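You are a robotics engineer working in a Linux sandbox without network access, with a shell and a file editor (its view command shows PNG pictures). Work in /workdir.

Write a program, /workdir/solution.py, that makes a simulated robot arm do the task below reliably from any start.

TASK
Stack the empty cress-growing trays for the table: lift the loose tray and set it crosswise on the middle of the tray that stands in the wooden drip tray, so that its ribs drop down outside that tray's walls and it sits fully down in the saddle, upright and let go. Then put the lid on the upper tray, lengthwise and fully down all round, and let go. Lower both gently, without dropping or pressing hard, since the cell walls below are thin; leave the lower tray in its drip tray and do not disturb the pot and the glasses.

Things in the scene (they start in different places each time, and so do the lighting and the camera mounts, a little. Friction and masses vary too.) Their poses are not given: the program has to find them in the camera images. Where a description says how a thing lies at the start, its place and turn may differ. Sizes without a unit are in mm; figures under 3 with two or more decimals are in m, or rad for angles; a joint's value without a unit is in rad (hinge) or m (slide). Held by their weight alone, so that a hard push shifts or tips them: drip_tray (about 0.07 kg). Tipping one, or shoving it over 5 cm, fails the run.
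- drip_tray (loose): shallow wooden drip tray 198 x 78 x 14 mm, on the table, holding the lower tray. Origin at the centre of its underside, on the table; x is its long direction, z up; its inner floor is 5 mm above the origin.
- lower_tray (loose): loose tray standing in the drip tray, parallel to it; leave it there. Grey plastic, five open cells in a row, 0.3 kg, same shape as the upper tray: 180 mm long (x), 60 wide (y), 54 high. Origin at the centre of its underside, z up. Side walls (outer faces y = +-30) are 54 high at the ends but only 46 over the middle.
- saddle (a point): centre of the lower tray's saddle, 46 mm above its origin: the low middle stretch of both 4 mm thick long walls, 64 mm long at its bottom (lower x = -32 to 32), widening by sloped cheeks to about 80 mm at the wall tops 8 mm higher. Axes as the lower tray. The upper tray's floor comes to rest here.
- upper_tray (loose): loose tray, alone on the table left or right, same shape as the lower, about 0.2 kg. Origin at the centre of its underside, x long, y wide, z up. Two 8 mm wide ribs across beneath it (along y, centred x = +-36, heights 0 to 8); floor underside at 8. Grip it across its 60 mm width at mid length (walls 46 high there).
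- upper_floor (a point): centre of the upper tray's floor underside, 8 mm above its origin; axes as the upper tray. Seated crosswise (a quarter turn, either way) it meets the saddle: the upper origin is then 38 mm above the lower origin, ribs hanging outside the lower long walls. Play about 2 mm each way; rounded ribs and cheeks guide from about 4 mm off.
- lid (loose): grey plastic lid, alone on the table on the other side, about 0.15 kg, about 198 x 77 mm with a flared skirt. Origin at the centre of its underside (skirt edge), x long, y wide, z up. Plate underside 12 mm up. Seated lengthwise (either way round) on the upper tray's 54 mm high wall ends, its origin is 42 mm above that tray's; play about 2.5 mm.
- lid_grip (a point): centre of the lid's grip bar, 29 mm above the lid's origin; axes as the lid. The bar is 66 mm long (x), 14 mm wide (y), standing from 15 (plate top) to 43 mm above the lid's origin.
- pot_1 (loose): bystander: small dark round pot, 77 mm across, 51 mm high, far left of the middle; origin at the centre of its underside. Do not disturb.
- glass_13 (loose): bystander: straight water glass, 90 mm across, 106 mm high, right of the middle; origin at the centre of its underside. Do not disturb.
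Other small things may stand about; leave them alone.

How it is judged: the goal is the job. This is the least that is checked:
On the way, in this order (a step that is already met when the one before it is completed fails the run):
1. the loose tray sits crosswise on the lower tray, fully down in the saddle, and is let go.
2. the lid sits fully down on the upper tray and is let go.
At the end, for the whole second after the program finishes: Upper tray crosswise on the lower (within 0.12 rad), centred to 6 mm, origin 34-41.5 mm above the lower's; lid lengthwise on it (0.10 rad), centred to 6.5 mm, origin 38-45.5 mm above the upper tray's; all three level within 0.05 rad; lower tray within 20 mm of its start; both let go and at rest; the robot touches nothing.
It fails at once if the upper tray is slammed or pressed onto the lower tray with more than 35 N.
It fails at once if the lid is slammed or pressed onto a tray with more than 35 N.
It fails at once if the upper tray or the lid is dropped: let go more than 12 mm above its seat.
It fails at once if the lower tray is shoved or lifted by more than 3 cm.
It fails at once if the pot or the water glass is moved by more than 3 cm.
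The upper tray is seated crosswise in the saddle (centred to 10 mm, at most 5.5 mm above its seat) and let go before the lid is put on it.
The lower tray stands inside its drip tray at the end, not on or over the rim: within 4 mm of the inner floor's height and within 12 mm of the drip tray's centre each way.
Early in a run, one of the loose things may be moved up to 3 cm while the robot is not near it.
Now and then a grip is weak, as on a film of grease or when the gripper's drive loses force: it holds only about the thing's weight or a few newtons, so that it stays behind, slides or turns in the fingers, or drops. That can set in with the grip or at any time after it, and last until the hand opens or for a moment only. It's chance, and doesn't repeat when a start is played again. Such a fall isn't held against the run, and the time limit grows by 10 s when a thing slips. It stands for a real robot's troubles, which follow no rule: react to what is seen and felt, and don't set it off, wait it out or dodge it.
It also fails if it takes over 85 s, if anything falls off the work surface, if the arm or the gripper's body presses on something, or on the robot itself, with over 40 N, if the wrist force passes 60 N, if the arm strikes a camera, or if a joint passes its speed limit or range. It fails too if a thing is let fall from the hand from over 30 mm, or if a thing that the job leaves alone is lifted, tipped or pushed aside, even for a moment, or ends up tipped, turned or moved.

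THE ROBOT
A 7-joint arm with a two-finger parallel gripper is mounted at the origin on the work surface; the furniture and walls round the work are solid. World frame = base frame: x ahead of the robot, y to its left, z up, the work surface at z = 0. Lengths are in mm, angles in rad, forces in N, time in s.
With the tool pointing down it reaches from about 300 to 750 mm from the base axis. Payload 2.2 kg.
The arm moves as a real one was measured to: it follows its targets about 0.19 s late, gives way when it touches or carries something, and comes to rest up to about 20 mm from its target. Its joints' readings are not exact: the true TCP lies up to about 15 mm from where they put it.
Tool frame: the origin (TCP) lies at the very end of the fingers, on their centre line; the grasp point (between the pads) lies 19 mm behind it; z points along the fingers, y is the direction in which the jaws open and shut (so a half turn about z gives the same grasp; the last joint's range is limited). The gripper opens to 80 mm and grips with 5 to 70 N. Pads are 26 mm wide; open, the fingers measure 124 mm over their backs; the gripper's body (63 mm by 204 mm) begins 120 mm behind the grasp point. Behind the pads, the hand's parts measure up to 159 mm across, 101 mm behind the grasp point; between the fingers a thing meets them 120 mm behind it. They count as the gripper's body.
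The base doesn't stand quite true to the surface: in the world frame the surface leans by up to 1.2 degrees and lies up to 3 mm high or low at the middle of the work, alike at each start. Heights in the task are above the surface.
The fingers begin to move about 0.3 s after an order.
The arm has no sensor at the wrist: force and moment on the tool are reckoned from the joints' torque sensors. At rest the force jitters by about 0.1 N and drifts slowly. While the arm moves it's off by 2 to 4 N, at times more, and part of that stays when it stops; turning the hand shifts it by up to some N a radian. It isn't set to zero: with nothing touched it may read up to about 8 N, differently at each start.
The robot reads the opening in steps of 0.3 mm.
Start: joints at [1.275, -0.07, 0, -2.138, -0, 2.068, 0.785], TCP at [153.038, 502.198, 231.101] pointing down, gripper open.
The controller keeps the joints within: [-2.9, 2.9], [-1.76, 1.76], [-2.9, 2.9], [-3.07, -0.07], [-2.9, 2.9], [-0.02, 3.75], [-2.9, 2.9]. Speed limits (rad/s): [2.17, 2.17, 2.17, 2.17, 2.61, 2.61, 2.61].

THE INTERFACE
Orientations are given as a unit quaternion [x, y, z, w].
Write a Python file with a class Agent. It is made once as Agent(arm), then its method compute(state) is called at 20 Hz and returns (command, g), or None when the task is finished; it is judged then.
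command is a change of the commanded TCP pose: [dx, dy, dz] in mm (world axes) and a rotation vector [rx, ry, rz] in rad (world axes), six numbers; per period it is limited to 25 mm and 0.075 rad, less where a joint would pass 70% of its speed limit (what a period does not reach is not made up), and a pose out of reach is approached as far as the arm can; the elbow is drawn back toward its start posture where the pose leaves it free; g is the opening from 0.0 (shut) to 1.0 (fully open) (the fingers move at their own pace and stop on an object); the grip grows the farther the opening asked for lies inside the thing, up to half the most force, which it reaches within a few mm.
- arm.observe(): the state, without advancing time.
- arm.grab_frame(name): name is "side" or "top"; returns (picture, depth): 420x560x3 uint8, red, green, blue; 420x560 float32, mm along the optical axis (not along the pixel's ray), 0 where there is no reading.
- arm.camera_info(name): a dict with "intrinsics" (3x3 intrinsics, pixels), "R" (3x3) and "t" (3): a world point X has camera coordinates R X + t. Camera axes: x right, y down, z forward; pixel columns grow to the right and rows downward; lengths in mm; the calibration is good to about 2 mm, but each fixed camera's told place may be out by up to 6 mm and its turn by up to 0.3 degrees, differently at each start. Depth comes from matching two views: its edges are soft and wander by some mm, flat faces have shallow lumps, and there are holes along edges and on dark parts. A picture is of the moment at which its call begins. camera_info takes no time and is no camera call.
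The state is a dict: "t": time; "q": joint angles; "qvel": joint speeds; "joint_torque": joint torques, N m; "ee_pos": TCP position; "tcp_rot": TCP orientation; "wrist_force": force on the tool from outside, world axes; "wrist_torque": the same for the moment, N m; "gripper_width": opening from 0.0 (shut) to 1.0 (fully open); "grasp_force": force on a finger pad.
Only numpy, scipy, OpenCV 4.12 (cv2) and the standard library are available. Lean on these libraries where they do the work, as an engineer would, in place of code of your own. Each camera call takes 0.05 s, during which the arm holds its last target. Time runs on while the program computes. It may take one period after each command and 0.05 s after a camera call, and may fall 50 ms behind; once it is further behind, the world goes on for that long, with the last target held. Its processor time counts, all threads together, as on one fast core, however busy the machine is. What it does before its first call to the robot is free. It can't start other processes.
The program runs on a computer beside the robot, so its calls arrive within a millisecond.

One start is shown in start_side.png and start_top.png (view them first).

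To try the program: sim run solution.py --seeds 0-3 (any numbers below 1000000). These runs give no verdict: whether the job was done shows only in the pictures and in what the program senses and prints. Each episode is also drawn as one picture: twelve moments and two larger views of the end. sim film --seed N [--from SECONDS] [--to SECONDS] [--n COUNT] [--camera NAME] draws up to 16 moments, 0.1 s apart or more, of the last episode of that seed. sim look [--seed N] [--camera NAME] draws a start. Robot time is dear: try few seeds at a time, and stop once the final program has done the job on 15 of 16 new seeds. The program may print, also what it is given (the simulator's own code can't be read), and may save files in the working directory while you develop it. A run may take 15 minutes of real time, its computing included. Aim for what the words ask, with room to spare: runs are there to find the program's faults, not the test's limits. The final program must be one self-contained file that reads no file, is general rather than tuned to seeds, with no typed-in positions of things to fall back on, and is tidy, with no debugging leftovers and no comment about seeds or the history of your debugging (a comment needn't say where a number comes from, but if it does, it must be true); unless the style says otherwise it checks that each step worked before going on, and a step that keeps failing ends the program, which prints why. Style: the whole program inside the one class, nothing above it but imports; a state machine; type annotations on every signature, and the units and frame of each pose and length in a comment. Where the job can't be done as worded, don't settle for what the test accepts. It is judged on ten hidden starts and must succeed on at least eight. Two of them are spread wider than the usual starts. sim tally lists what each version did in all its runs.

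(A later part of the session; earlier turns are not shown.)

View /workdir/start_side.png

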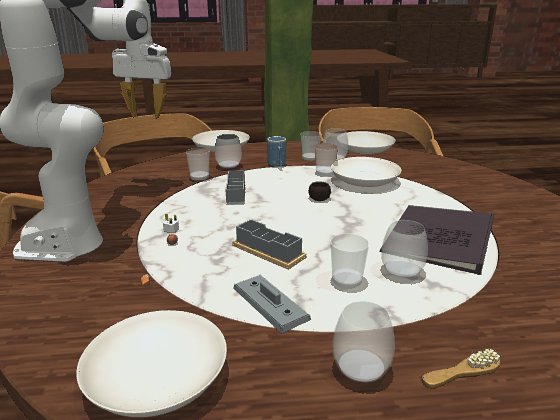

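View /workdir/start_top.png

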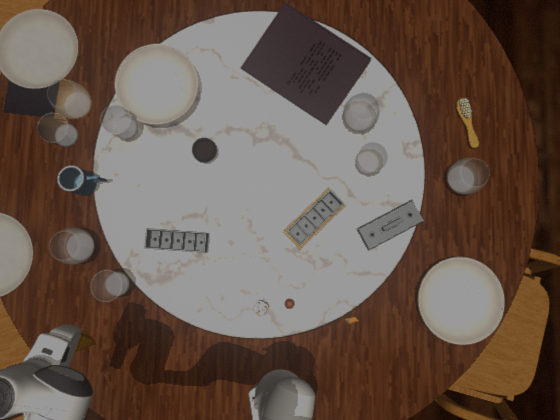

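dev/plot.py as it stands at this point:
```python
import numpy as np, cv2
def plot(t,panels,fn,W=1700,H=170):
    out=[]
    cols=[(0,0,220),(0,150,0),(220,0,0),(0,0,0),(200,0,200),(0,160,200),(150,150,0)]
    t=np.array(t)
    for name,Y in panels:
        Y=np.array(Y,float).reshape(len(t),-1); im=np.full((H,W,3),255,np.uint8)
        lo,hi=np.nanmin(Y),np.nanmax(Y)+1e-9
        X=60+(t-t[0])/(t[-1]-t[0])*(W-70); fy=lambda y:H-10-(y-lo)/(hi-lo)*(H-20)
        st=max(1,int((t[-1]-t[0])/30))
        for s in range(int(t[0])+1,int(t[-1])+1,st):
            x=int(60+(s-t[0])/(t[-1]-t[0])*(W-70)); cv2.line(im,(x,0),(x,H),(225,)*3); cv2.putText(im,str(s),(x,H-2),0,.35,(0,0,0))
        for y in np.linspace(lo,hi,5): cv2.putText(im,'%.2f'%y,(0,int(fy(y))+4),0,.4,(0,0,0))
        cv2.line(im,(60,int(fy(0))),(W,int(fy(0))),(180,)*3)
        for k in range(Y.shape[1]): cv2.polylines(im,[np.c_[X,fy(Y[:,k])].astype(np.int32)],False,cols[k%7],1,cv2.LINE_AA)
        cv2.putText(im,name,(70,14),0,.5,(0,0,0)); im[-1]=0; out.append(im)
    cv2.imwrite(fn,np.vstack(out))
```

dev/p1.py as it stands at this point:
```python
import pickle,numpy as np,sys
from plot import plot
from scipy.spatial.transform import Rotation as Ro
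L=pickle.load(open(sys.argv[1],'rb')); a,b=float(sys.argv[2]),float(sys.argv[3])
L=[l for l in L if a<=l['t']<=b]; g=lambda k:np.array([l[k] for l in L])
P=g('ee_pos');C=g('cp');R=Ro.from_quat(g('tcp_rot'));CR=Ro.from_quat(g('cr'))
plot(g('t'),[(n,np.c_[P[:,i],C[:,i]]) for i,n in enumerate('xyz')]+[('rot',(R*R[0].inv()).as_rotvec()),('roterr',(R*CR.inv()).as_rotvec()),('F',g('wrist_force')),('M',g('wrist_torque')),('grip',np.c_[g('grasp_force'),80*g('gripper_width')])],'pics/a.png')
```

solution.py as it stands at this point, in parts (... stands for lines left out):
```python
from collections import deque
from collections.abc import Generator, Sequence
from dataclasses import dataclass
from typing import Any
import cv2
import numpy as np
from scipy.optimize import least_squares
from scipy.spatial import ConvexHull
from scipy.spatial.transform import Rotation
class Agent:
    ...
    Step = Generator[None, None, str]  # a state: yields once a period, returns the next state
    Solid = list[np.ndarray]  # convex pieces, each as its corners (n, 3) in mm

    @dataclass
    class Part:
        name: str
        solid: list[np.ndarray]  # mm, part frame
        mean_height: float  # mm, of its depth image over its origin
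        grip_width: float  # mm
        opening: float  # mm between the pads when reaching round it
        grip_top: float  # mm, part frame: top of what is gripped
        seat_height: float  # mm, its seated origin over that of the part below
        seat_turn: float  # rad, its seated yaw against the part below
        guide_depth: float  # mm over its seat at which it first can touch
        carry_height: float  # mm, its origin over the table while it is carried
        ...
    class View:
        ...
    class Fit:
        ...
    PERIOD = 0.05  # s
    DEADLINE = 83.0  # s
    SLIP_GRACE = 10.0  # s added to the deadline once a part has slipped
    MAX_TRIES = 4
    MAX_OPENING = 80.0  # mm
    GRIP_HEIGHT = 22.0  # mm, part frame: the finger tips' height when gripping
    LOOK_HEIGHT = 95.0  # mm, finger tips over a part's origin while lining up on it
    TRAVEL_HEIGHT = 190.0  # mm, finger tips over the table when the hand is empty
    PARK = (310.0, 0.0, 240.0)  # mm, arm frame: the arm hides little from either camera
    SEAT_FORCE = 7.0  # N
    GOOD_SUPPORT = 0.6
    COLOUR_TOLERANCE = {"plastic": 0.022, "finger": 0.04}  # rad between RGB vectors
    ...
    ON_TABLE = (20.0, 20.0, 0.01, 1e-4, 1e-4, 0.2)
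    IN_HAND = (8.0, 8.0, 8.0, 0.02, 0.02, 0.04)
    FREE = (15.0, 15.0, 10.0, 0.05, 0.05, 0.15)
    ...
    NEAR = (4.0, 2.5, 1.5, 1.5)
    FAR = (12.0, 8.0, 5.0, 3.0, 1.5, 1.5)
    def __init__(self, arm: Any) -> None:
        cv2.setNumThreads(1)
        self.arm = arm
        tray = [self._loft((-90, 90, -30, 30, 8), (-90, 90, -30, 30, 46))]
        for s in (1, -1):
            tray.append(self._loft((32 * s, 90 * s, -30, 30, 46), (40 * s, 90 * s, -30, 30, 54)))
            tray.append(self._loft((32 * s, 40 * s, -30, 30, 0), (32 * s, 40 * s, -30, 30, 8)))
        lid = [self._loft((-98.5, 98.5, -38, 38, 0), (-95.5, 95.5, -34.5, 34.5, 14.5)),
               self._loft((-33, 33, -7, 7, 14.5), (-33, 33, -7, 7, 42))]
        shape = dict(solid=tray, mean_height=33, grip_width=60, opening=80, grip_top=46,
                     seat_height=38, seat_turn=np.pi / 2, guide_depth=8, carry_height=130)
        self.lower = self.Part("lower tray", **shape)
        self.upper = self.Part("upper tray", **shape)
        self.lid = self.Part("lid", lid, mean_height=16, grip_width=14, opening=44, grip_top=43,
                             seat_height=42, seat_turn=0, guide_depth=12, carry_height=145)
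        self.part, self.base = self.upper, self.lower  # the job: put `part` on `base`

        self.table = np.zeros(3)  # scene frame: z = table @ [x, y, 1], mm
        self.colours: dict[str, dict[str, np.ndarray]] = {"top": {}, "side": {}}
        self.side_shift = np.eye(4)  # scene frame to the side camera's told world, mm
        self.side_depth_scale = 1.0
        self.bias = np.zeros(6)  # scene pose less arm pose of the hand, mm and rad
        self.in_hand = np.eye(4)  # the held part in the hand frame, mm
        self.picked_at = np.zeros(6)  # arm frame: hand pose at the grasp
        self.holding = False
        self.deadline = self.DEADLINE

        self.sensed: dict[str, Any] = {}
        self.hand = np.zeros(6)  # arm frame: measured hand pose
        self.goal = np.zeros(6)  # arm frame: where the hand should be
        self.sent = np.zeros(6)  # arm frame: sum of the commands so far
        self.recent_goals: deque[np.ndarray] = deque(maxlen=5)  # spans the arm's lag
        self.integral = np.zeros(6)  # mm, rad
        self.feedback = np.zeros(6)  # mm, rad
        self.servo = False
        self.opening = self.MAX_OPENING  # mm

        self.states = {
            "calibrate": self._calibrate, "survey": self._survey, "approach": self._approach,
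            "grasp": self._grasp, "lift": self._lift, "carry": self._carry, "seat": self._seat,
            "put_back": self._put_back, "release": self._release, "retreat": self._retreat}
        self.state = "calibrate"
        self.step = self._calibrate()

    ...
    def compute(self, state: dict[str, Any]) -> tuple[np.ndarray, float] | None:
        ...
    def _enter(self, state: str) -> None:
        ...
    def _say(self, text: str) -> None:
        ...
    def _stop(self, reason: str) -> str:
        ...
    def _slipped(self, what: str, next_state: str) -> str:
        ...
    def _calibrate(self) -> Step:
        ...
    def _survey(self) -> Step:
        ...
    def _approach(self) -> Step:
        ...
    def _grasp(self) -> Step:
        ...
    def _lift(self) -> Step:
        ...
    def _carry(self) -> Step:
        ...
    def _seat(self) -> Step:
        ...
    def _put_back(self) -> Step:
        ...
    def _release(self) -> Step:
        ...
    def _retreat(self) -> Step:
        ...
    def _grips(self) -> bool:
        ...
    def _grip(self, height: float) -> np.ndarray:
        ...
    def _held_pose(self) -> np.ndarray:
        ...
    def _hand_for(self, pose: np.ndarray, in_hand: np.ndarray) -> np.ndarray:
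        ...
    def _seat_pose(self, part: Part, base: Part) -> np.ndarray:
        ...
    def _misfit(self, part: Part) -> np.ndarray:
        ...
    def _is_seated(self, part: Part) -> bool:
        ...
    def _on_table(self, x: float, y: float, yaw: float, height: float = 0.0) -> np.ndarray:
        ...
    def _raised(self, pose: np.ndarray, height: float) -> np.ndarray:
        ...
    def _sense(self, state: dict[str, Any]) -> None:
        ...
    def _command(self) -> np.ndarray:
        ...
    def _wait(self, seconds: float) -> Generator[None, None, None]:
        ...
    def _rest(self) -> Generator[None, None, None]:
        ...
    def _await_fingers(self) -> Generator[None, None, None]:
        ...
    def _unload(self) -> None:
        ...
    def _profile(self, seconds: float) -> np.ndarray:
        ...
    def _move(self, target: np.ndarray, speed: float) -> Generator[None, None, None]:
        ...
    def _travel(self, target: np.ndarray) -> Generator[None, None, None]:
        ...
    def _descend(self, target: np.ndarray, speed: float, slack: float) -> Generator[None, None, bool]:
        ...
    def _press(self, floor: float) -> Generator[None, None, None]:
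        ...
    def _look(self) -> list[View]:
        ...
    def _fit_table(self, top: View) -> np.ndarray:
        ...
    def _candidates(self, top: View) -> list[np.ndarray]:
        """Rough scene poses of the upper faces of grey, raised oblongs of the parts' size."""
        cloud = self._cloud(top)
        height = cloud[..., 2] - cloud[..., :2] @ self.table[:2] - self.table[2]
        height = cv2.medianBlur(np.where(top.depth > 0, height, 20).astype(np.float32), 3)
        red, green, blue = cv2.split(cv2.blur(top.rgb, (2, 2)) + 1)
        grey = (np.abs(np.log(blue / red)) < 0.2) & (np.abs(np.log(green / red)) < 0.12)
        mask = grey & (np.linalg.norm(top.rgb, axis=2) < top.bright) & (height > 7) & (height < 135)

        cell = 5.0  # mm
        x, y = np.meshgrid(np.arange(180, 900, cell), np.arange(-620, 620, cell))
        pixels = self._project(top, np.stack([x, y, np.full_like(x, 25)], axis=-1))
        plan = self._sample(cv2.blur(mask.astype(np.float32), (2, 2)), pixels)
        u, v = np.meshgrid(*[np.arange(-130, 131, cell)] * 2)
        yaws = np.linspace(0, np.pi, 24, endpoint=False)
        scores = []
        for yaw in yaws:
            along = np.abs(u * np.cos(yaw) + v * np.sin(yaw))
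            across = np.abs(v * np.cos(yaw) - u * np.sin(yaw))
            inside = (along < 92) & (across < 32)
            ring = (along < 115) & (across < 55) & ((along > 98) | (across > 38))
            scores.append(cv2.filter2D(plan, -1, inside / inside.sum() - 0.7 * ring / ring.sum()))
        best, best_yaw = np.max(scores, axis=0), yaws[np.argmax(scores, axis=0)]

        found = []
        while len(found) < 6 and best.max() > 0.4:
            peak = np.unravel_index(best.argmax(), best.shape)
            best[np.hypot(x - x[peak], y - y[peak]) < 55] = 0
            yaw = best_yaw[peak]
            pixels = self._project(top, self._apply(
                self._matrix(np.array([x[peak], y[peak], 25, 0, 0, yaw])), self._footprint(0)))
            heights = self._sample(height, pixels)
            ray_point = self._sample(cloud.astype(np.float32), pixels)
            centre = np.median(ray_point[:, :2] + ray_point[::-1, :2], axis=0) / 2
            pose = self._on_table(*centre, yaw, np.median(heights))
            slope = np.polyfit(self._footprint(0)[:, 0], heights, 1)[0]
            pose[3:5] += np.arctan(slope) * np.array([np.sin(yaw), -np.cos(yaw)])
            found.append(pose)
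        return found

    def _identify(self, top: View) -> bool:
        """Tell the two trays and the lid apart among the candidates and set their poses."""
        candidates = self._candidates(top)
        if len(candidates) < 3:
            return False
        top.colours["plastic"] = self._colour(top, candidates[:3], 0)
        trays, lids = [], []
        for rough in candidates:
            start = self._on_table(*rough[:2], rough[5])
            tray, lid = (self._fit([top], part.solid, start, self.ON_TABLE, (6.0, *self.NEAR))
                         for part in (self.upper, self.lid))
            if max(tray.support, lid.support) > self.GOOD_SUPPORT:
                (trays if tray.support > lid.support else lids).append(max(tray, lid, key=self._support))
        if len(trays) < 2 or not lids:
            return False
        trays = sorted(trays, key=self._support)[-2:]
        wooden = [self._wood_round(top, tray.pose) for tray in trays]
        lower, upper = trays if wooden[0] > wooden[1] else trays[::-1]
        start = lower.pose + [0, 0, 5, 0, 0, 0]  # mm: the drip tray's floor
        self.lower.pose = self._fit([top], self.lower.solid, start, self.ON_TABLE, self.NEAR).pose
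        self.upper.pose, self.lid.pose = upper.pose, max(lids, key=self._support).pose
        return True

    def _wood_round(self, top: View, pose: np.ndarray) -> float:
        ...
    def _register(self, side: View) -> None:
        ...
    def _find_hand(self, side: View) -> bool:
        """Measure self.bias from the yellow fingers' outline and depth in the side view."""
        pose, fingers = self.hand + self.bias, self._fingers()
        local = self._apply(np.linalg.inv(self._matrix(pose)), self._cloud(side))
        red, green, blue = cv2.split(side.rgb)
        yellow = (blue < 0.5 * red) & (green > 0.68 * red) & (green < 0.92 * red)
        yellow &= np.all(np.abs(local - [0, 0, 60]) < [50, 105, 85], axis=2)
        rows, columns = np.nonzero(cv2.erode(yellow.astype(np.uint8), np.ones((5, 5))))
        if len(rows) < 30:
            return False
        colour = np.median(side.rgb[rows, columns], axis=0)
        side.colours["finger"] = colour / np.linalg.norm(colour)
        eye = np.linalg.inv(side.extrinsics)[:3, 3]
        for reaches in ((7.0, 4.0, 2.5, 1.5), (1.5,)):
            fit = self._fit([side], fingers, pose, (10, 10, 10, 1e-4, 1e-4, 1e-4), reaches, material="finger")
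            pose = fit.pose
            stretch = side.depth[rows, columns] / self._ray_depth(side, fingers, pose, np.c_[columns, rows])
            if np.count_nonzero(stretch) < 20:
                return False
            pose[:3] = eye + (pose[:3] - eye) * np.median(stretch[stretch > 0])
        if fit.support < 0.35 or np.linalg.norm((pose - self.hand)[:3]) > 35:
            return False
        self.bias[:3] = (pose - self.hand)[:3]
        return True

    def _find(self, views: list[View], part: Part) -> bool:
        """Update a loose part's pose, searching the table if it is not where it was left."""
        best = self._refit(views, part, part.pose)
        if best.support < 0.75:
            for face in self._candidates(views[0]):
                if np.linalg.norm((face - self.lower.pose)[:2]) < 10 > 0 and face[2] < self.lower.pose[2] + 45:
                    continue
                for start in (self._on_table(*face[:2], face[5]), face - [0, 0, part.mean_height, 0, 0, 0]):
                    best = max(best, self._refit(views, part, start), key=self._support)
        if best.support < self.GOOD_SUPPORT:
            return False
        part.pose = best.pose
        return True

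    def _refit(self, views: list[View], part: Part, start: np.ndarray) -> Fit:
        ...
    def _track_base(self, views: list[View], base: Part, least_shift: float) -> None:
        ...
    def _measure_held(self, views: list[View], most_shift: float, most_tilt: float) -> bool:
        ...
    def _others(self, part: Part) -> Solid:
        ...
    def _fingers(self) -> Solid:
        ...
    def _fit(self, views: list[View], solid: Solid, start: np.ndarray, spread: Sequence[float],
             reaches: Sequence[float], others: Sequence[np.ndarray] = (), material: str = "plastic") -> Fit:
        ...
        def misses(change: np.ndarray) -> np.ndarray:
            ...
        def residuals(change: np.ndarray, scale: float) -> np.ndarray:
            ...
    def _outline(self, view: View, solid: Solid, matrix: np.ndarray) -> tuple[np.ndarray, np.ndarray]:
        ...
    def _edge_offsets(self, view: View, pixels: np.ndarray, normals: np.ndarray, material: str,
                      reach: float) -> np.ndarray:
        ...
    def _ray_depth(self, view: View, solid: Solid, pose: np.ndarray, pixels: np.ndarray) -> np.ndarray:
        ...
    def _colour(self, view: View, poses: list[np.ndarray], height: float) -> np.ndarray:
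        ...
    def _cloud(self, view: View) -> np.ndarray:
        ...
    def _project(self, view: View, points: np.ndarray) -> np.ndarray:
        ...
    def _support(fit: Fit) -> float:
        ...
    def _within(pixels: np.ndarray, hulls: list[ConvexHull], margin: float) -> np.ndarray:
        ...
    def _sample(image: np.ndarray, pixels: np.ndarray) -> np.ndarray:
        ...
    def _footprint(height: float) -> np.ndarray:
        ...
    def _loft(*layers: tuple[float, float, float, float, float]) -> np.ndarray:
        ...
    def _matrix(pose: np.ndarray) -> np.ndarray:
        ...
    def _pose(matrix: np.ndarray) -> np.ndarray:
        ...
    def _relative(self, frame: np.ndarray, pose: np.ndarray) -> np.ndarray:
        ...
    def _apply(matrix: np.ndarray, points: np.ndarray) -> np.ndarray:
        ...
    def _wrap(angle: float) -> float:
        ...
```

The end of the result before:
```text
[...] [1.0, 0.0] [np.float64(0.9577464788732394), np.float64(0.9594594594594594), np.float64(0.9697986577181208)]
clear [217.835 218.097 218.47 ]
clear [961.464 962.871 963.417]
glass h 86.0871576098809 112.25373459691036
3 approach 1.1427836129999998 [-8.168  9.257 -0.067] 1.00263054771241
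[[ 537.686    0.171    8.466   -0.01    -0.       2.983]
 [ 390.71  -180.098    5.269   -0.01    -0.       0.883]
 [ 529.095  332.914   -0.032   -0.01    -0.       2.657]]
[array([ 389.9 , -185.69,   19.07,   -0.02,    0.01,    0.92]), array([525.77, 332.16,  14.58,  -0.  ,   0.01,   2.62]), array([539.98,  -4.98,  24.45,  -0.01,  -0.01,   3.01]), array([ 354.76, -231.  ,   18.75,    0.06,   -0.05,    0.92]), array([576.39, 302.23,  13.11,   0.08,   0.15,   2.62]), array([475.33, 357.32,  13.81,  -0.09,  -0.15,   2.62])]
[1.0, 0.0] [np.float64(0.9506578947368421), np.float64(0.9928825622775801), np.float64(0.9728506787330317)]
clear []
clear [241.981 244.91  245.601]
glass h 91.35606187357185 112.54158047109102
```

```bash
cd /workdir; python3 - <<'E'
s=open('solution.py').read()
def rep(a,b):
    global s
    assert s.count(a)==1,a
    s=s.replace(a,b)
rep("        mean_height: float  # mm, of its depth image over its origin\n","")
rep("solid=tray, mean_height=33, ","solid=tray, ")
rep("lid, mean_height=16, ","lid, ")
rep('''                if np.linalg.norm((face - self.lower.pose)[:2]) < 10 > 0 and face[2] < self.lower.pose[2] + 45:
                    continue
                for start in (self._on_table(*face[:2], face[5]), face - [0, 0, part.mean_height, 0, 0, 0]):''','''                for start in (self._on_table(*face[:2], face[5]), face):''')
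rep("for face in self._candidates(views[0]):","for rough in self._candidates(views[0]):")
rep("(self._on_table(*face[:2], face[5]), face)","(self._on_table(*rough[:2], rough[5]), rough)")
rep("Rough scene poses of the upper faces of grey,","Rough scene poses of grey,")
rep('''            best[np.hypot(x - x[peak], y - y[peak]) < 55] = 0
            yaw = best_yaw[peak]
''','''            yaw = best_yaw[peak]
            away = (x - x[peak] + 1j * (y - y[peak])) * np.exp(-1j * yaw)  # along + i across
            best[(np.abs(away.real) < 125) & (np.abs(away.imag) < 45)] = 0
''')
rep("pose = self._on_table(*centre, yaw, np.median(heights))","pose = self._on_table(*centre, yaw, np.median(heights) - 16)  # mm: tray floor, lid plate")
rep("self._colour(top, candidates[:3], 0)","self._colour(top, candidates[:3], 14)")
rep("((7.0, 4.0, 2.5, 1.5), (1.5,))","((10.0, 6.0, 3.0, 1.5), (1.5,))")
open('solution.py','w').write(s)
E
cat > dev/mk.py <<'E'
s=open('/workdir/solution.py').read()+'''

import os, pickle, time
np.set_printoptions(precision=3,suppress=True,linewidth=170)
_A=Agent
class Rec:
    def __init__(s,arm): s.arm=arm; s.fr={'top':[],'side':[]}
    def grab_frame(s,n):
        f=s.arm.grab_frame(n); s.fr[n].append((f[0],f[1].astype(np.float16))); return f
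    def observe(s): return s.arm.observe()
    def camera_info(s,n): return s.arm.camera_info(n)
class Agent(_A):
    def __init__(s,arm):
        super().__init__(Rec(arm)); s.log=[]; s.D=None; s.nl=0; s.gf=0
    def compute(s,st):
        if s.D is None:
            s.D='/workdir/data/r%d/'%int(abs(s.arm.camera_info('top')['t'][1])*1000%10000); os.makedirs(s.D,exist_ok=True); print(s.D)
        r=super().compute(st)
        s.log.append(dict(st,goal=s.goal.copy(),hand=s.hand.copy(),sent=s.sent.copy(),state=s.state))
        if s.holding and abs(st['grasp_force']-s.gf)>8: print('   gf',round(st['t'],2),round(st['grasp_force'],1),round(st['gripper_width']*80,1)); s.gf=st['grasp_force']
        if r is None or len(s.log)%100==0: pickle.dump(s.log,open(s.D+'log.pkl','wb'))
        return r
    def _enter(s,st):
        if st in('approach','grasp','seat','put_back','release'): print('  %.1f ->'%s.sensed['t'],st,'bias',s.bias[:3].round(1),'part',s.part.pose.round(2),'low',s.lower.pose[[0,1,5]].round(2))
        super()._enter(st)
    def _look(s):
        s.arm.fr={'top':[],'side':[]}
        v=super()._look()
        d=dict(s.arm.fr,s=s.sensed,top_info=s.arm.camera_info('top'),side_info=s.arm.camera_info('side'),
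          mem={k:getattr(s,k) for k in('table','colours','side_shift','side_depth_scale','bias','in_hand','goal','holding','state')},poses=[p.pose for p in(s.lower,s.upper,s.lid)],job=s.part.name)
        pickle.dump(d,open(s.D+'%02d_%s.pkl'%(s.nl,s.state),'wb')); s.nl+=1
        return v
    def _measure_held(s,v,*a):
        e=s._held_pose(); r=super()._measure_held(v,*a); print('     held',s.nl-1,r,'in_hand',s._pose(s.in_hand),'sup %.2f'%s.last.support); return r
    def _fit(s,*a,**k):
        s.last=super()._fit(*a,**k); return s.last
'''
open('/workdir/dev/wrap.py','w').write(s)
E
python3 dev/mk.py; sim run dev/wrap.py --seeds 2-3
```

```text
seed 2: ran (43.77 s, 1.02 s of it while the program computed)
  peaks (forces smoothed over 0.04 s; joint_speed as a share of its limit): {'wrist_N': 6.21, 'joint_speed': 0.68}
  printed:
    /workdir/data/r7040/
      0.8 -> approach bias [-8.2 10.1 -0.3] part [ 390.67 -180.15    5.29   -0.01    0.      0.88] low [537.68   0.17   2.98]
      5.6 -> grasp bias [ 2.2 11.4 -1. ] part [ 390.56 -180.      5.29   -0.01    0.      0.88] low [537.68   0.17   2.98]
       gf 8.86 35.0 57.8
         held 3 True in_hand [  0.675  -2.543 -17.167  -0.009  -0.005   0.005] sup 0.96
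         held 4 True in_hand [  0.851   1.987 -15.728  -0.009  -0.005   0.008] sup 1.00
      12.7 -> seat bias [ 2.2 11.4 -1. ] part [532.6    4.76 134.58   0.    -0.01   1.4 ] low [537.68   0.17   2.98]
     16.8 s  the upper tray rests +1.7 mm from its seat's height
      16.8 -> release bias [ 2.2 11.4 -1. ] part [532.6    4.76 134.58   0.    -0.01   1.4 ] low [537.68   0.17   2.98]
     20.7 s  the upper tray is off its seat by 2.5 mm sideways, -0.1 mm up, 0.037 rad of tilt and 0.004 rad of turn
      20.7 -> approach bias [ 2.2 11.4 -1. ] part [538.7  360.2   -0.17  -0.01   0.     2.66] low [537.67   0.09   2.98]
      25.3 -> grasp bias [-4.1 11.  -0.4] part [538.94 360.51  -0.46  -0.01   0.     2.66] low [537.67   0.09   2.98]
         held 7 True in_hand [  0.973  -3.299 -15.052  -0.015  -0.001  -3.14 ] sup 0.94
         held 8 True in_hand [  1.335  -3.429 -17.578  -0.019  -0.011   3.139] sup 0.96
      34.0 -> seat bias [-4.1 11.  -0.4] part [538.78   0.8  149.76  -0.     0.03  -1.74] low [537.67   0.09   2.98]
     38.5 s  the lid rests -0.3 mm from its seat's height
      38.5 -> release bias [-4.1 11.  -0.4] part [538.78   0.8  149.76  -0.     0.03  -1.74] low [537.67   0.09   2.98]
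     42.3 s  the lid is off its seat by 2.4 mm sideways, -1.3 mm up, 0.010 rad of tilt and 0.006 rad of turn
     42.3 s  finished: tray and lid are seated
seed 3: ran (49.88 s, 1.38 s of it while the program computed)
  peaks (forces smoothed over 0.04 s; joint_speed as a share of its limit): {'wrist_N': 8.38, 'joint_speed': 0.66}
  printed:
    /workdir/data/r2964/
      0.9 -> approach bias [-13.    4.7  -2.4] part [ 507.73 -314.07    9.87   -0.02    0.      0.59] low [547.35  66.5    0.06]
      8.9 -> grasp bias [1.7 7.1 1.9] part [ 487.54 -313.25    9.92   -0.02    0.      0.59] low [547.35  66.5    0.06]
       gf 12.15 35.0 57.8
         held 4 True in_hand [  0.821  -0.552 -18.535  -0.003  -0.002   0.   ] sup 0.98
         held 5 True in_hand [ -1.365   7.808 -18.874  -0.009  -0.004   0.001] sup 0.95
      16.4 -> seat bias [1.7 7.1 1.9] part [544.17  67.31 132.23  -0.     0.     1.61] low [547.35  66.5    0.06]
     21.6 s  the upper tray rests +0.7 mm from its seat's height
      21.6 -> release bias [1.7 7.1 1.9] part [544.17  67.31 132.23  -0.     0.     1.61] low [547.35  66.5    0.06]
     25.6 s  the upper tray is off its seat by 3.0 mm sideways, -1.9 mm up, 0.024 rad of tilt and 0.007 rad of turn
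      25.6 -> approach bias [1.7 7.1 1.9] part [528.21 296.8   -0.51  -0.02   0.     2.5 ] low [547.38  66.48   0.06]
      30.7 -> grasp bias [-8.  10.4 -3.3] part [527.86 296.96  -0.51  -0.02   0.     2.5 ] low [547.38  66.48   0.06]
         held 9 True in_hand [  0.871  -9.29  -17.584  -0.005  -0.008   3.135] sup 0.98
         held 10 True in_hand [  1.373   1.035 -15.795  -0.004  -0.014  -3.136] sup 1.00
      37.7 -> seat bias [-8.  10.4 -3.3] part [558.89  65.36 153.07  -0.04   0.03   1.66] low [547.38  66.48   0.06]
     43.7 s  the lid rests -4.2 mm from its seat's height
      43.7 -> release bias [-8.  10.4 -3.3] part [558.89  65.36 153.07  -0.04   0.03   1.66] low [547.38  66.48   0.06]
     48.4 s  the lid is off its seat by 3.1 mm sideways, -0.3 mm up, 0.002 rad of tilt and 0.003 rad of turn
     48.4 s  finished: tray and lid are seated
seed 2 drawn, picture: /workdir/pics/film_8_2.png
seed 3 drawn, picture: /workdir/pics/film_8_3.png
2 run
```

View /workdir/pics/film_8_3.png

```bash
cd /workdir; cat > dev/p3.py <<'E'
import pickle,numpy as np,sys
from plot import plot
L=pickle.load(open('data/'+sys.argv[1]+'/log.pkl','rb')); a,b=float(sys.argv[2]),float(sys.argv[3])
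L=[l for l in L if a<=l['t']<=b]; g=lambda k:np.array([l[k] for l in L])
P=g('hand');C=g('goal');Cd=np.r_[C[:1].repeat(4,0),C[:-4]]
plot(g('t'),[('z',np.c_[P[:,2],C[:,2]]),('err',np.clip(P-Cd,-10,10)[:,:3]),('off',(g('sent')-C)[:,:3]),('roterr',np.clip((P-Cd)[:,3:],-.04,.04)),('F',g('wrist_force')),('M',g('wrist_torque')),('grip',np.c_[g('grasp_force'),80*g('gripper_width')])],'pics/a.png',H=190)
E
python3 dev/p3.py r2964 25 46
```

View /workdir/pics/a.png

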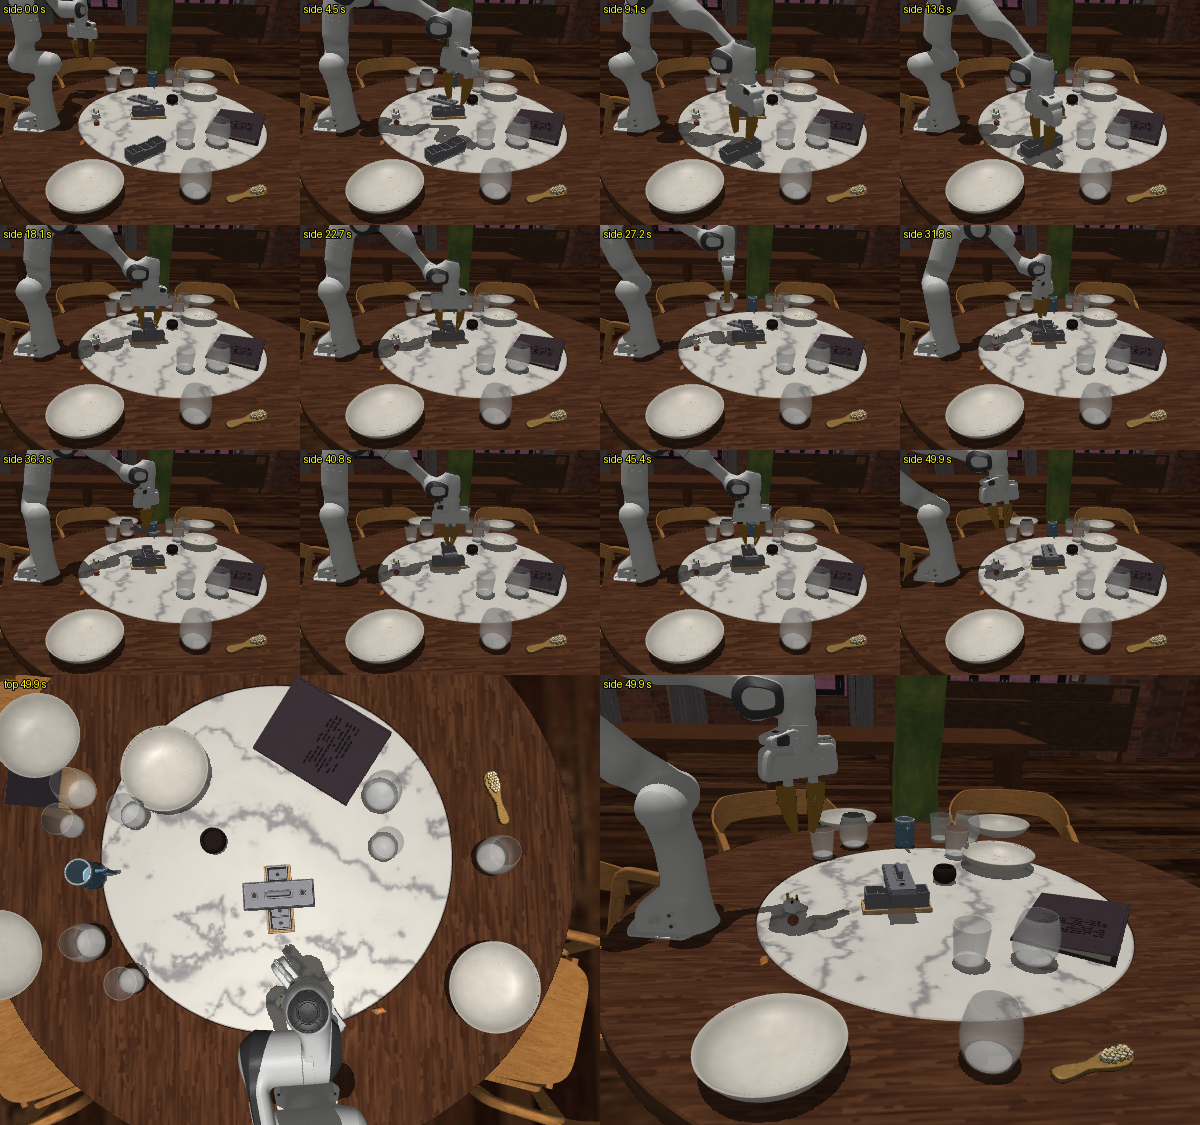

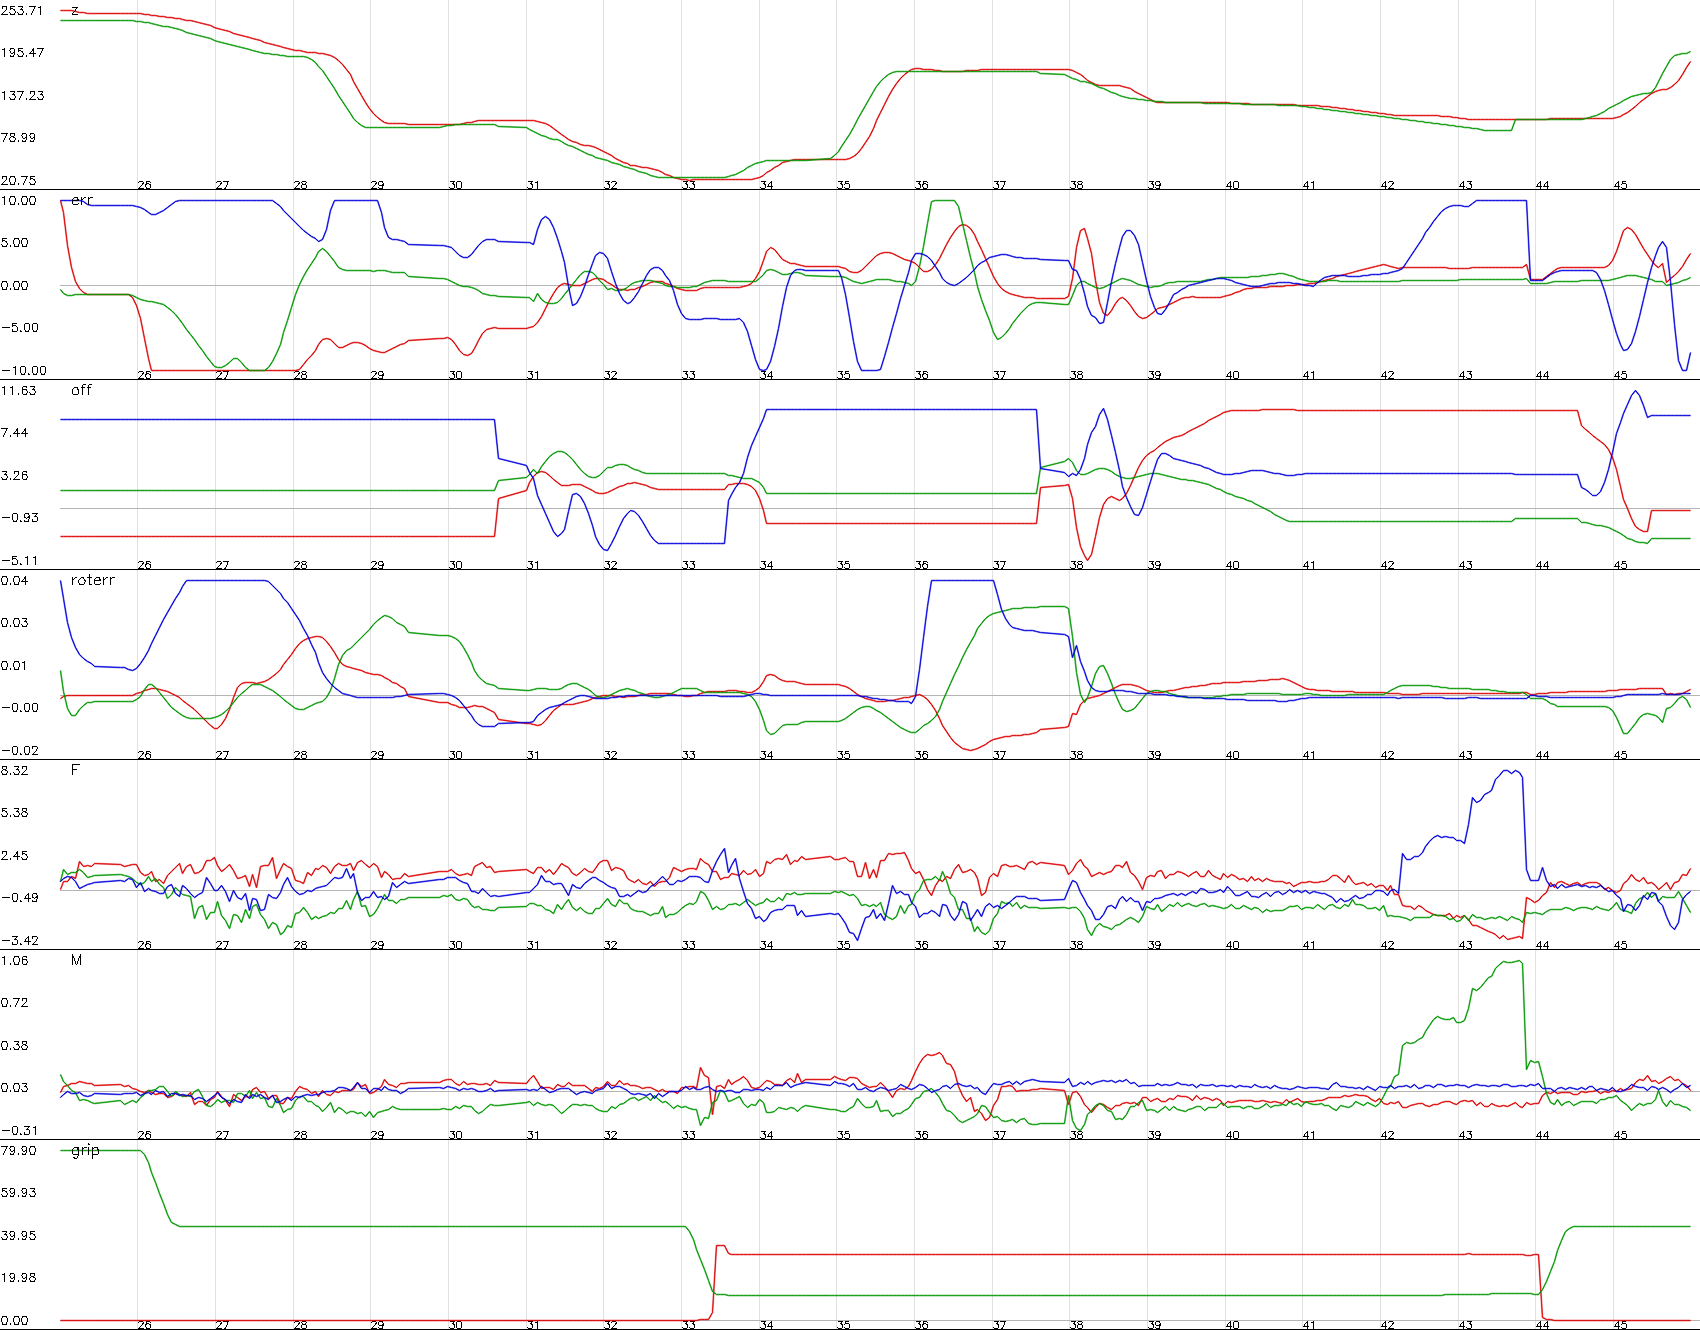

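```bash
cd /workdir; ls data/r2964 data/r7040; cat > dev/rp.py <<'E'
import sys,pickle,time,numpy as np,cv2,glob,copy
sys.path.insert(0,'/workdir')
from solution import Agent
np.set_printoptions(precision=3,suppress=True,linewidth=150)
class Arm:
    def __init__(s,d): s.d=d;s.k={'top':0,'side':0}
    def grab_frame(s,n):
        s.k[n]+=1;f=s.d[n][(s.k[n]-1)%len(s.d[n])];return f[0],f[1].astype(np.float32)
    def camera_info(s,n): return s.d[n+'_info']
    def observe(s): return s.d['s']
def load(run,i):
    d=pickle.load(open(glob.glob(f'/workdir/data/{run}/{i:02d}_*')[0],'rb'));a=Agent(Arm(d))
    for k,v in d['mem'].items(): setattr(a,k,v)
    for p,q in zip((a.lower,a.upper,a.lid),d['poses']): p.pose=q
    if d['job']=='lid': a.part,a.base=a.lid,a.upper
    return a,a._look()
def draw(a,v,solid,pose,mat='plastic',w=50,f=5,others=()):
    M=a._matrix(pose);X,N=a._outline(v,solid,M);uv=a._project(v,a._apply(M,X));off=a._edge_offsets(v,uv,N,mat,1.5)
    c=np.maximum((uv.max(0)+uv.min(0)).astype(int)//2-w,0)
    im=np.zeros((2*w,2*w,3),np.uint8);b=(255*(v.rgb[c[1]:c[1]+2*w,c[0]:c[0]+2*w,::-1]/255)**.7).astype(np.uint8);im[:b.shape[0],:b.shape[1]]=b
    im=cv2.resize(im,None,fx=f,fy=f,interpolation=cv2.INTER_NEAREST)
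    for p,n,o in zip(uv,N,off):
        cv2.circle(im,tuple(((p-c+.5)*f).astype(int).tolist()),1,(0,0,255),-1)
        if np.isfinite(o): cv2.circle(im,tuple(((p+o*n-c+.5)*f).astype(int).tolist()),1,(0,255,0),-1)
    return im
E
cat > dev/d1.py <<'E'
from rp import *
cols=[]
for run,i in(('r2964',3),('r2964',8),('r7040',2),('r7040',6)):
    a,(top,side)=load(run,i);print(a._find_hand(side),a.bias,a.last if 0 else '',a.side_depth_scale)
    pose=a.hand+a.bias;F=a._fingers();im=draw(a,side,F,pose,'finger',w=45)
    c=a._project(side,pose[:3]+[0,0,90]).astype(int)
    y,x=np.mgrid[c[1]-45:c[1]+45,c[0]-45:c[0]+45]
    S=F+[a._loft((-25,25,-100,100,139),(-25,25,-100,100,190))]
    d=side.depth[y,x]-a._ray_depth(side,S,pose,np.c_[x.ravel(),y.ravel()]).reshape(x.shape)
    h=cv2.applyColorMap(np.clip((np.nan_to_num(d,neginf=-99)+20)/40*255,0,255).astype(np.uint8),cv2.COLORMAP_TURBO)
    cols.append(np.vstack([im,cv2.resize(h,None,fx=5,fy=5,interpolation=0),draw(a,top,F,pose,'plastic',w=45)]))
cv2.imwrite('pics/a.png',np.hstack(cols))
rows=[]
for run,i in(('r2964',1),('r2964',8),('r7040',1),('r7040',6)):
    a,(top,side)=load(run,i);W=a._cloud(side);h=W[...,2]-W[...,:2]@a.table[:2]-a.table[2];e=np.linalg.inv(side.extrinsics)[2,3]
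    d=-h/(e-W[...,2])*side.depth;rows.append(cv2.applyColorMap(np.clip((d+20)/40*255,0,255).astype(np.uint8),cv2.COLORMAP_TURBO)[100:])
cv2.imwrite('pics/b.png',np.vstack([np.hstack(rows[:2]),np.hstack(rows[2:])]))
E
python3 dev/d1.py
```

View /workdir/pics/a.png

View /workdir/pics/b.png

```text
data/r2964:
00_calibrate.pkl
01_survey.pkl
02_approach.pkl
03_approach.pkl
04_lift.pkl
05_carry.pkl
06_survey.pkl
07_approach.pkl
08_approach.pkl
09_lift.pkl
10_carry.pkl
11_survey.pkl
log.pkl

data/r7040:
00_calibrate.pkl
01_survey.pkl
02_approach.pkl
03_lift.pkl
04_carry.pkl
05_survey.pkl
06_approach.pkl
07_lift.pkl
08_carry.pkl
09_survey.pkl
log.pkl
True [1.748 7.179 1.919 0.    0.    0.   ]  1.004443715258052
True [-8.036 10.409 -3.337  0.     0.     0.   ]  1.004443715258052
True [ 2.212 11.302 -0.962  0.     0.     0.   ]  1.0029500271840535
True [-4.076 10.998 -0.38   0.     0.     0.   ]  1.0029500271840535
/workdir/dev/d1.py:16: RuntimeWarning: divide by zero encountered in divide
  d=-h/(e-W[...,2])*side.depth;rows.append(cv2.applyColorMap(np.clip((d+20)/40*255,0,255).astype(np.uint8),cv2.COLORMAP_TURBO)[100:])
/workdir/dev/d1.py:16: RuntimeWarning: invalid value encountered in multiply
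  d=-h/(e-W[...,2])*side.depth;rows.append(cv2.applyColorMap(np.clip((d+20)/40*255,0,255).astype(np.uint8),cv2.COLORMAP_TURBO)[100:])
/workdir/dev/d1.py:16: RuntimeWarning: invalid value encountered in cast
  d=-h/(e-W[...,2])*side.depth;rows.append(cv2.applyColorMap(np.clip((d+20)/40*255,0,255).astype(np.uint8),cv2.COLORMAP_TURBO)[100:])
```

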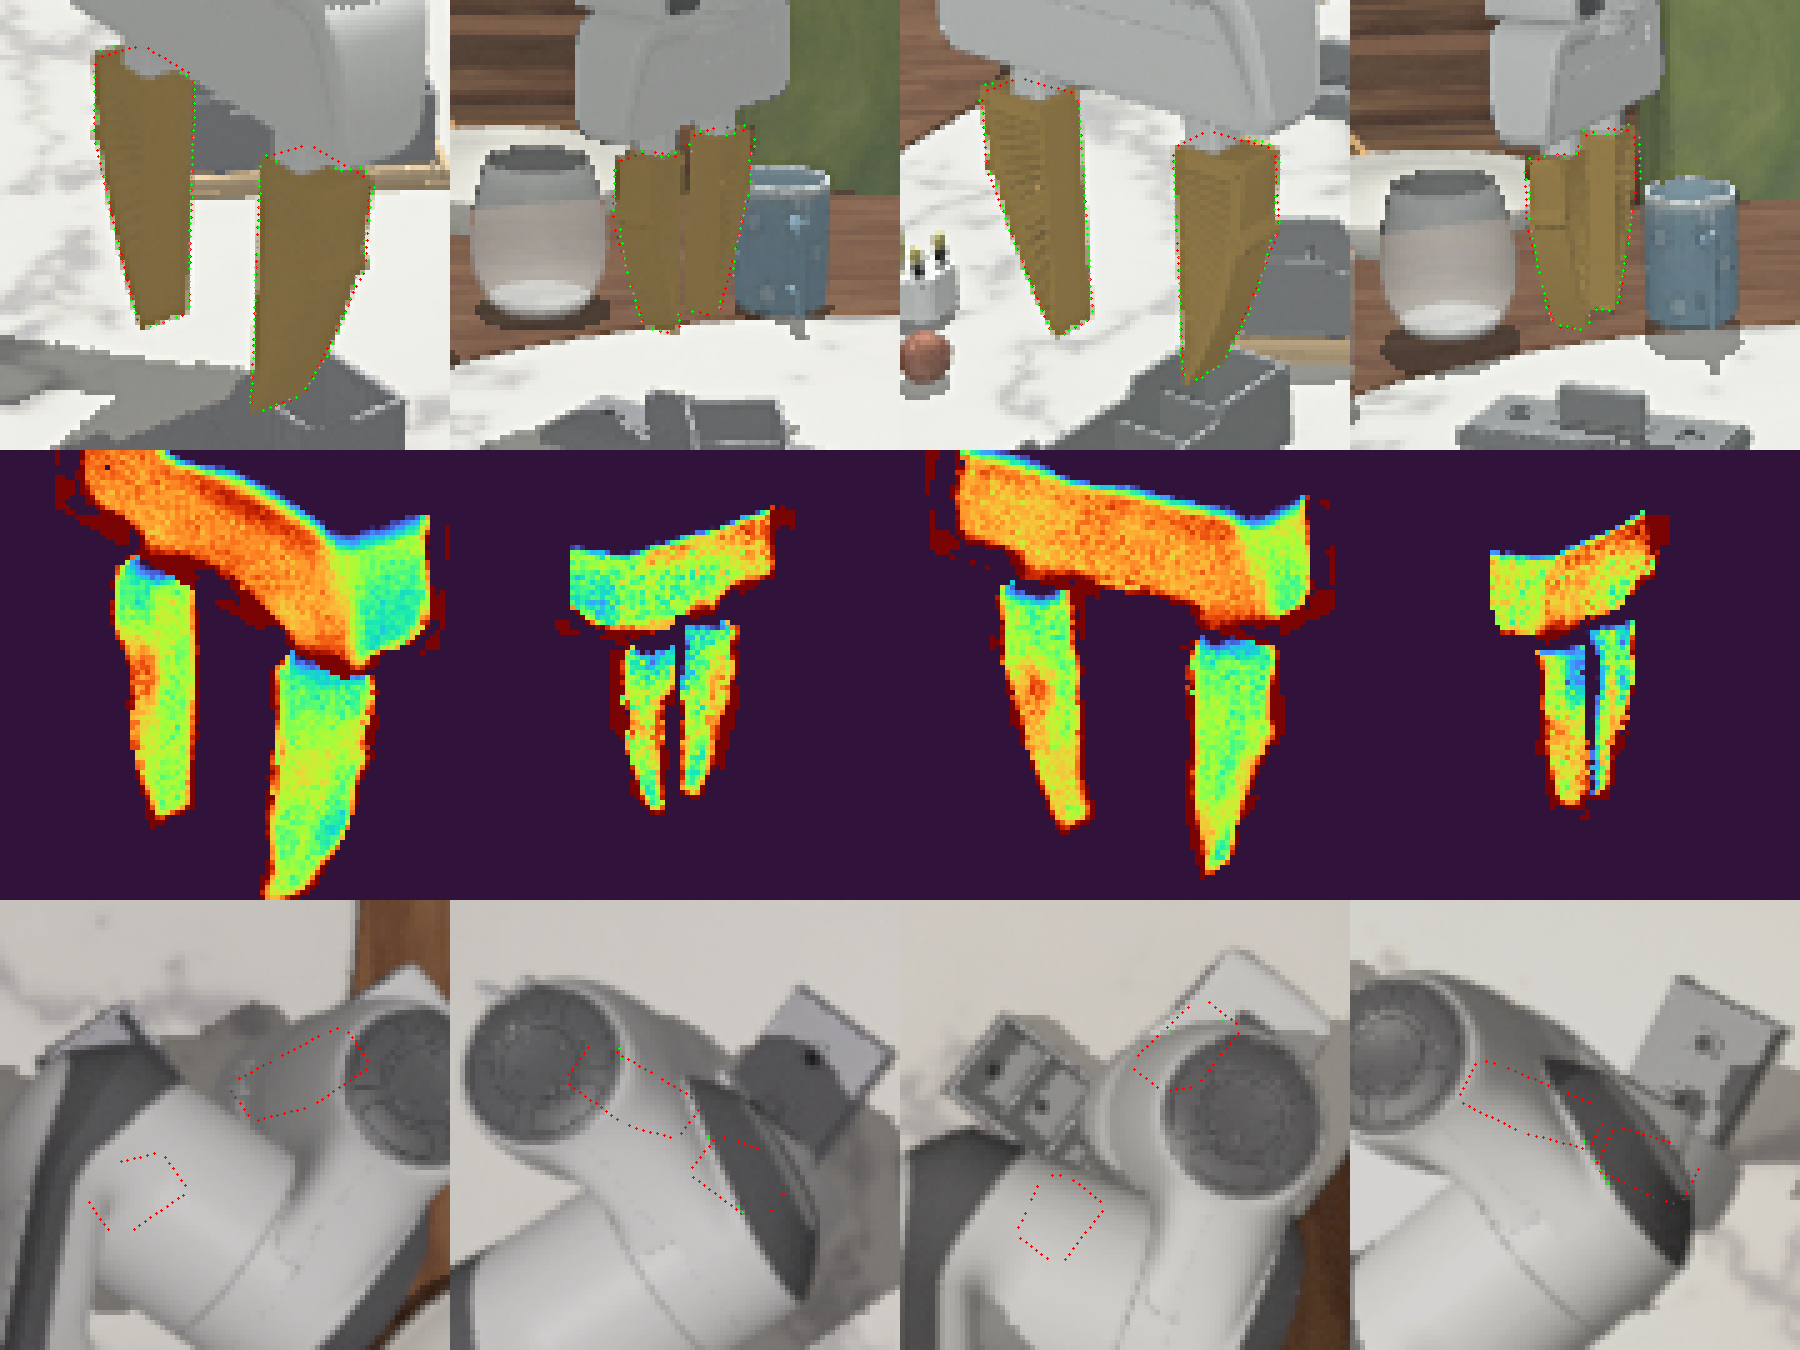

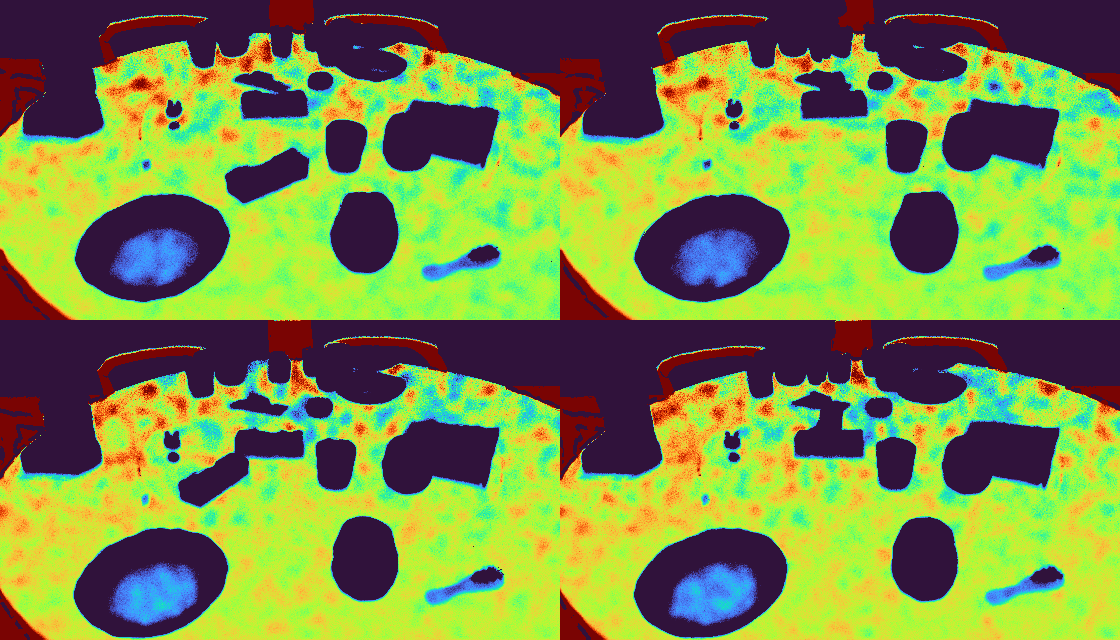

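```bash
cd /workdir; cat > dev/d2.py <<'E'
from rp import *
def cap(a,top,pose,H=385,R=38):
    P=a._apply(a._matrix(pose),np.array([0,0,H]));c=a._project(top,P);z=a._apply(top.extrinsics,P)[2];r=R*top.intrinsics[0,0]/z
    g=np.log(top.rgb.sum(2)+10)
    ang=np.linspace(0,2*np.pi,60,endpoint=False);N=np.c_[np.cos(ang),np.sin(ang)]
    for reach in (9,5,3,3):
        s=np.arange(-reach,reach+.1,.25)+r
        p=a._sample(g,c+s[:,None]*N[:,None]);d=p[:,6:]-p[:,:-6];k=d.argmax(1);rr=s[3:-3][k]
        A=np.c_[N,np.ones(60)];w=np.ones(60)
        for i in range(8):
            x=np.linalg.lstsq(A*w[:,None],rr*w,rcond=None)[0];w=1/np.sqrt(1+((A@x-rr)/.5)**2)
        c=c+x[:2];r=x[2]
    ray=np.linalg.inv(top.intrinsics)@[*c,1];Q=a._apply(np.linalg.inv(top.extrinsics),ray*z)
    dep=np.median(top.depth[int(c[1])-6:int(c[1])+7,int(c[0])-6:int(c[0])+7])
    return Q-P,r*z/top.intrinsics[0,0],H+z-dep,np.median(abs(A@x-rr)),c,r
if __name__=='__main__':
  pics=[]
  for run in sys.argv[1:]:
    for f in sorted(glob.glob(f'data/{run}/[0-9]*')):
        i=int(f.split('/')[-1][:2])
        if i<2: continue
        a,(top,side)=load(run,i);ok=a._find_hand(side);pose=a.hand+a.bias
        d,R,H,res,c,r=cap(a,top,pose);o=''
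        if a.holding:
            a._measure_held([top,side],9,9);jy=a._matrix(pose)[:3,1];g=a._pose(a.in_hand);o='true jaw err: fing %.1f cap %.1f'%(-g[1],d@jy-g[1]),jy[:2].round(1)
        print(f[5:],ok,a.hand[[0,1,2,5]].round(1),'bias',a.bias[:3].round(1),'cap-fing',d[:2].round(1),'R %.1f H %.0f res %.2f'%(R,H,res),o)
E
python3 dev/d2.py r2964 r7040
```

```text
r2964/02_approach.pkl True [ 520.4 -313.3  101.4    0.6] bias [1.9 7.5 1.9] cap-fing [ 0.5 -8.2] R 32.1 H 390 res 0.53 
r2964/03_approach.pkl True [ 489.3 -317.1   98.9    0.6] bias [1.7 7.2 1.9] cap-fing [ 1.  -8.5] R 32.6 H 389 res 0.49 
r2964/04_lift.pkl True [ 489.7 -322.1   52.2    0.6] bias [1.3 6.6 2.1] cap-fing [ 1.  -8.3] R 32.7 H 388 res 0.25 ('true jaw err: fing 0.4 cap -7.0', array([-0.6,  0.8]))
r2964/05_carry.pkl True [550.4  62.  149.1   1.6] bias [-4.4 11.1 -2.7] cap-fing [  4.9 -11.9] R 33.0 H 391 res 0.22 ('true jaw err: fing -1.9 cap -6.4', array([-1., -0.]))
r2964/06_survey.pkl True [308.9  -1.2 249.3   0.9] bias [-5.   7.5  0. ] cap-fing [ 5.1 -8.8] R 34.1 H 390 res 0.25 
r2964/07_approach.pkl True [520.2 292.3  97.4  -0.6] bias [-8.1  9.5 -2.7] cap-fing [  7.  -10.5] R 32.7 H 391 res 0.49 
r2964/08_approach.pkl True [531.2 287.7 102.3  -0.6] bias [-8.  10.4 -3.3] cap-fing [  7.3 -11.3] R 32.8 H 392 res 0.43 
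r2964/09_lift.pkl True [538.2 288.1  48.5  -0.6] bias [-7.2 10.7 -1.6] cap-fing [  6.2 -12.3] R 32.7 H 389 res 0.26 ('true jaw err: fing 10.0 cap 3.9', array([0.6, 0.8]))
r2964/10_carry.pkl True [566.3  56.6 172.2  -1.5] bias [-4.5  8.8 -1.4] cap-fing [ 4.6 -9.1] R 32.8 H 389 res 0.24 ('true jaw err: fing 2.3 cap 6.1', array([1. , 0.1]))
r2964/11_survey.pkl True [310.2  -3.9 249.4  -0.9] bias [-5.3  7.6  0.6] cap-fing [ 5.3 -8.9] R 34.0 H 389 res 0.24 
r7040/02_approach.pkl True [ 395.  -189.2  100.1    0.9] bias [ 2.2 11.3 -1. ] cap-fing [ 2.4 -8.7] R 33.5 H 390 res 0.26 
r7040/03_lift.pkl True [ 391.7 -190.8   50.2    0.9] bias [ 2.1 11.2 -1.4] cap-fing [ 2.5 -8.8] R 33.5 H 390 res 0.23 ('true jaw err: fing 2.5 cap -5.0', array([-0.8,  0.6]))
r7040/04_carry.pkl True [532.1  -7.8 151.3   1.4] bias [ 0.9 14.9 -0.7] cap-fing [  3.4 -11.6] R 33.2 H 389 res 0.22 ('true jaw err: fing -0.1 cap -5.4', array([-1. ,  0.2]))
r7040/05_survey.pkl True [308.4  -3.7 249.2   0.9] bias [-1.2 12.1 -1.6] cap-fing [ 4.  -9.1] R 34.1 H 390 res 0.26 
r7040/06_approach.pkl True [533.2 344.   98.8  -0.5] bias [-4.1 11.  -0.4] cap-fing [ 7.5 -7.2] R 32.3 H 390 res 0.72 
r7040/07_lift.pkl True [544.9 351.3  46.   -0.5] bias [-2.4 15.3 -0.9] cap-fing [  6.  -11.8] R 32.3 H 390 res 0.45 ('true jaw err: fing 7.7 cap 0.0', array([0.5, 0.9]))
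r7040/08_carry.pkl True [540.1 -10.7 167.9   1.4] bias [ 0.9 15.1 -2.8] cap-fing [  3.7 -11.7] R 32.8 H 392 res 0.25 ('true jaw err: fing -0.9 cap -6.4', array([-1. ,  0.2]))
r7040/09_survey.pkl True [307.9  -5.4 249.    0.9] bias [-1.3 12.7 -1.4] cap-fing [ 4.4 -9.8] R 34.1 H 390 res 0.27
```

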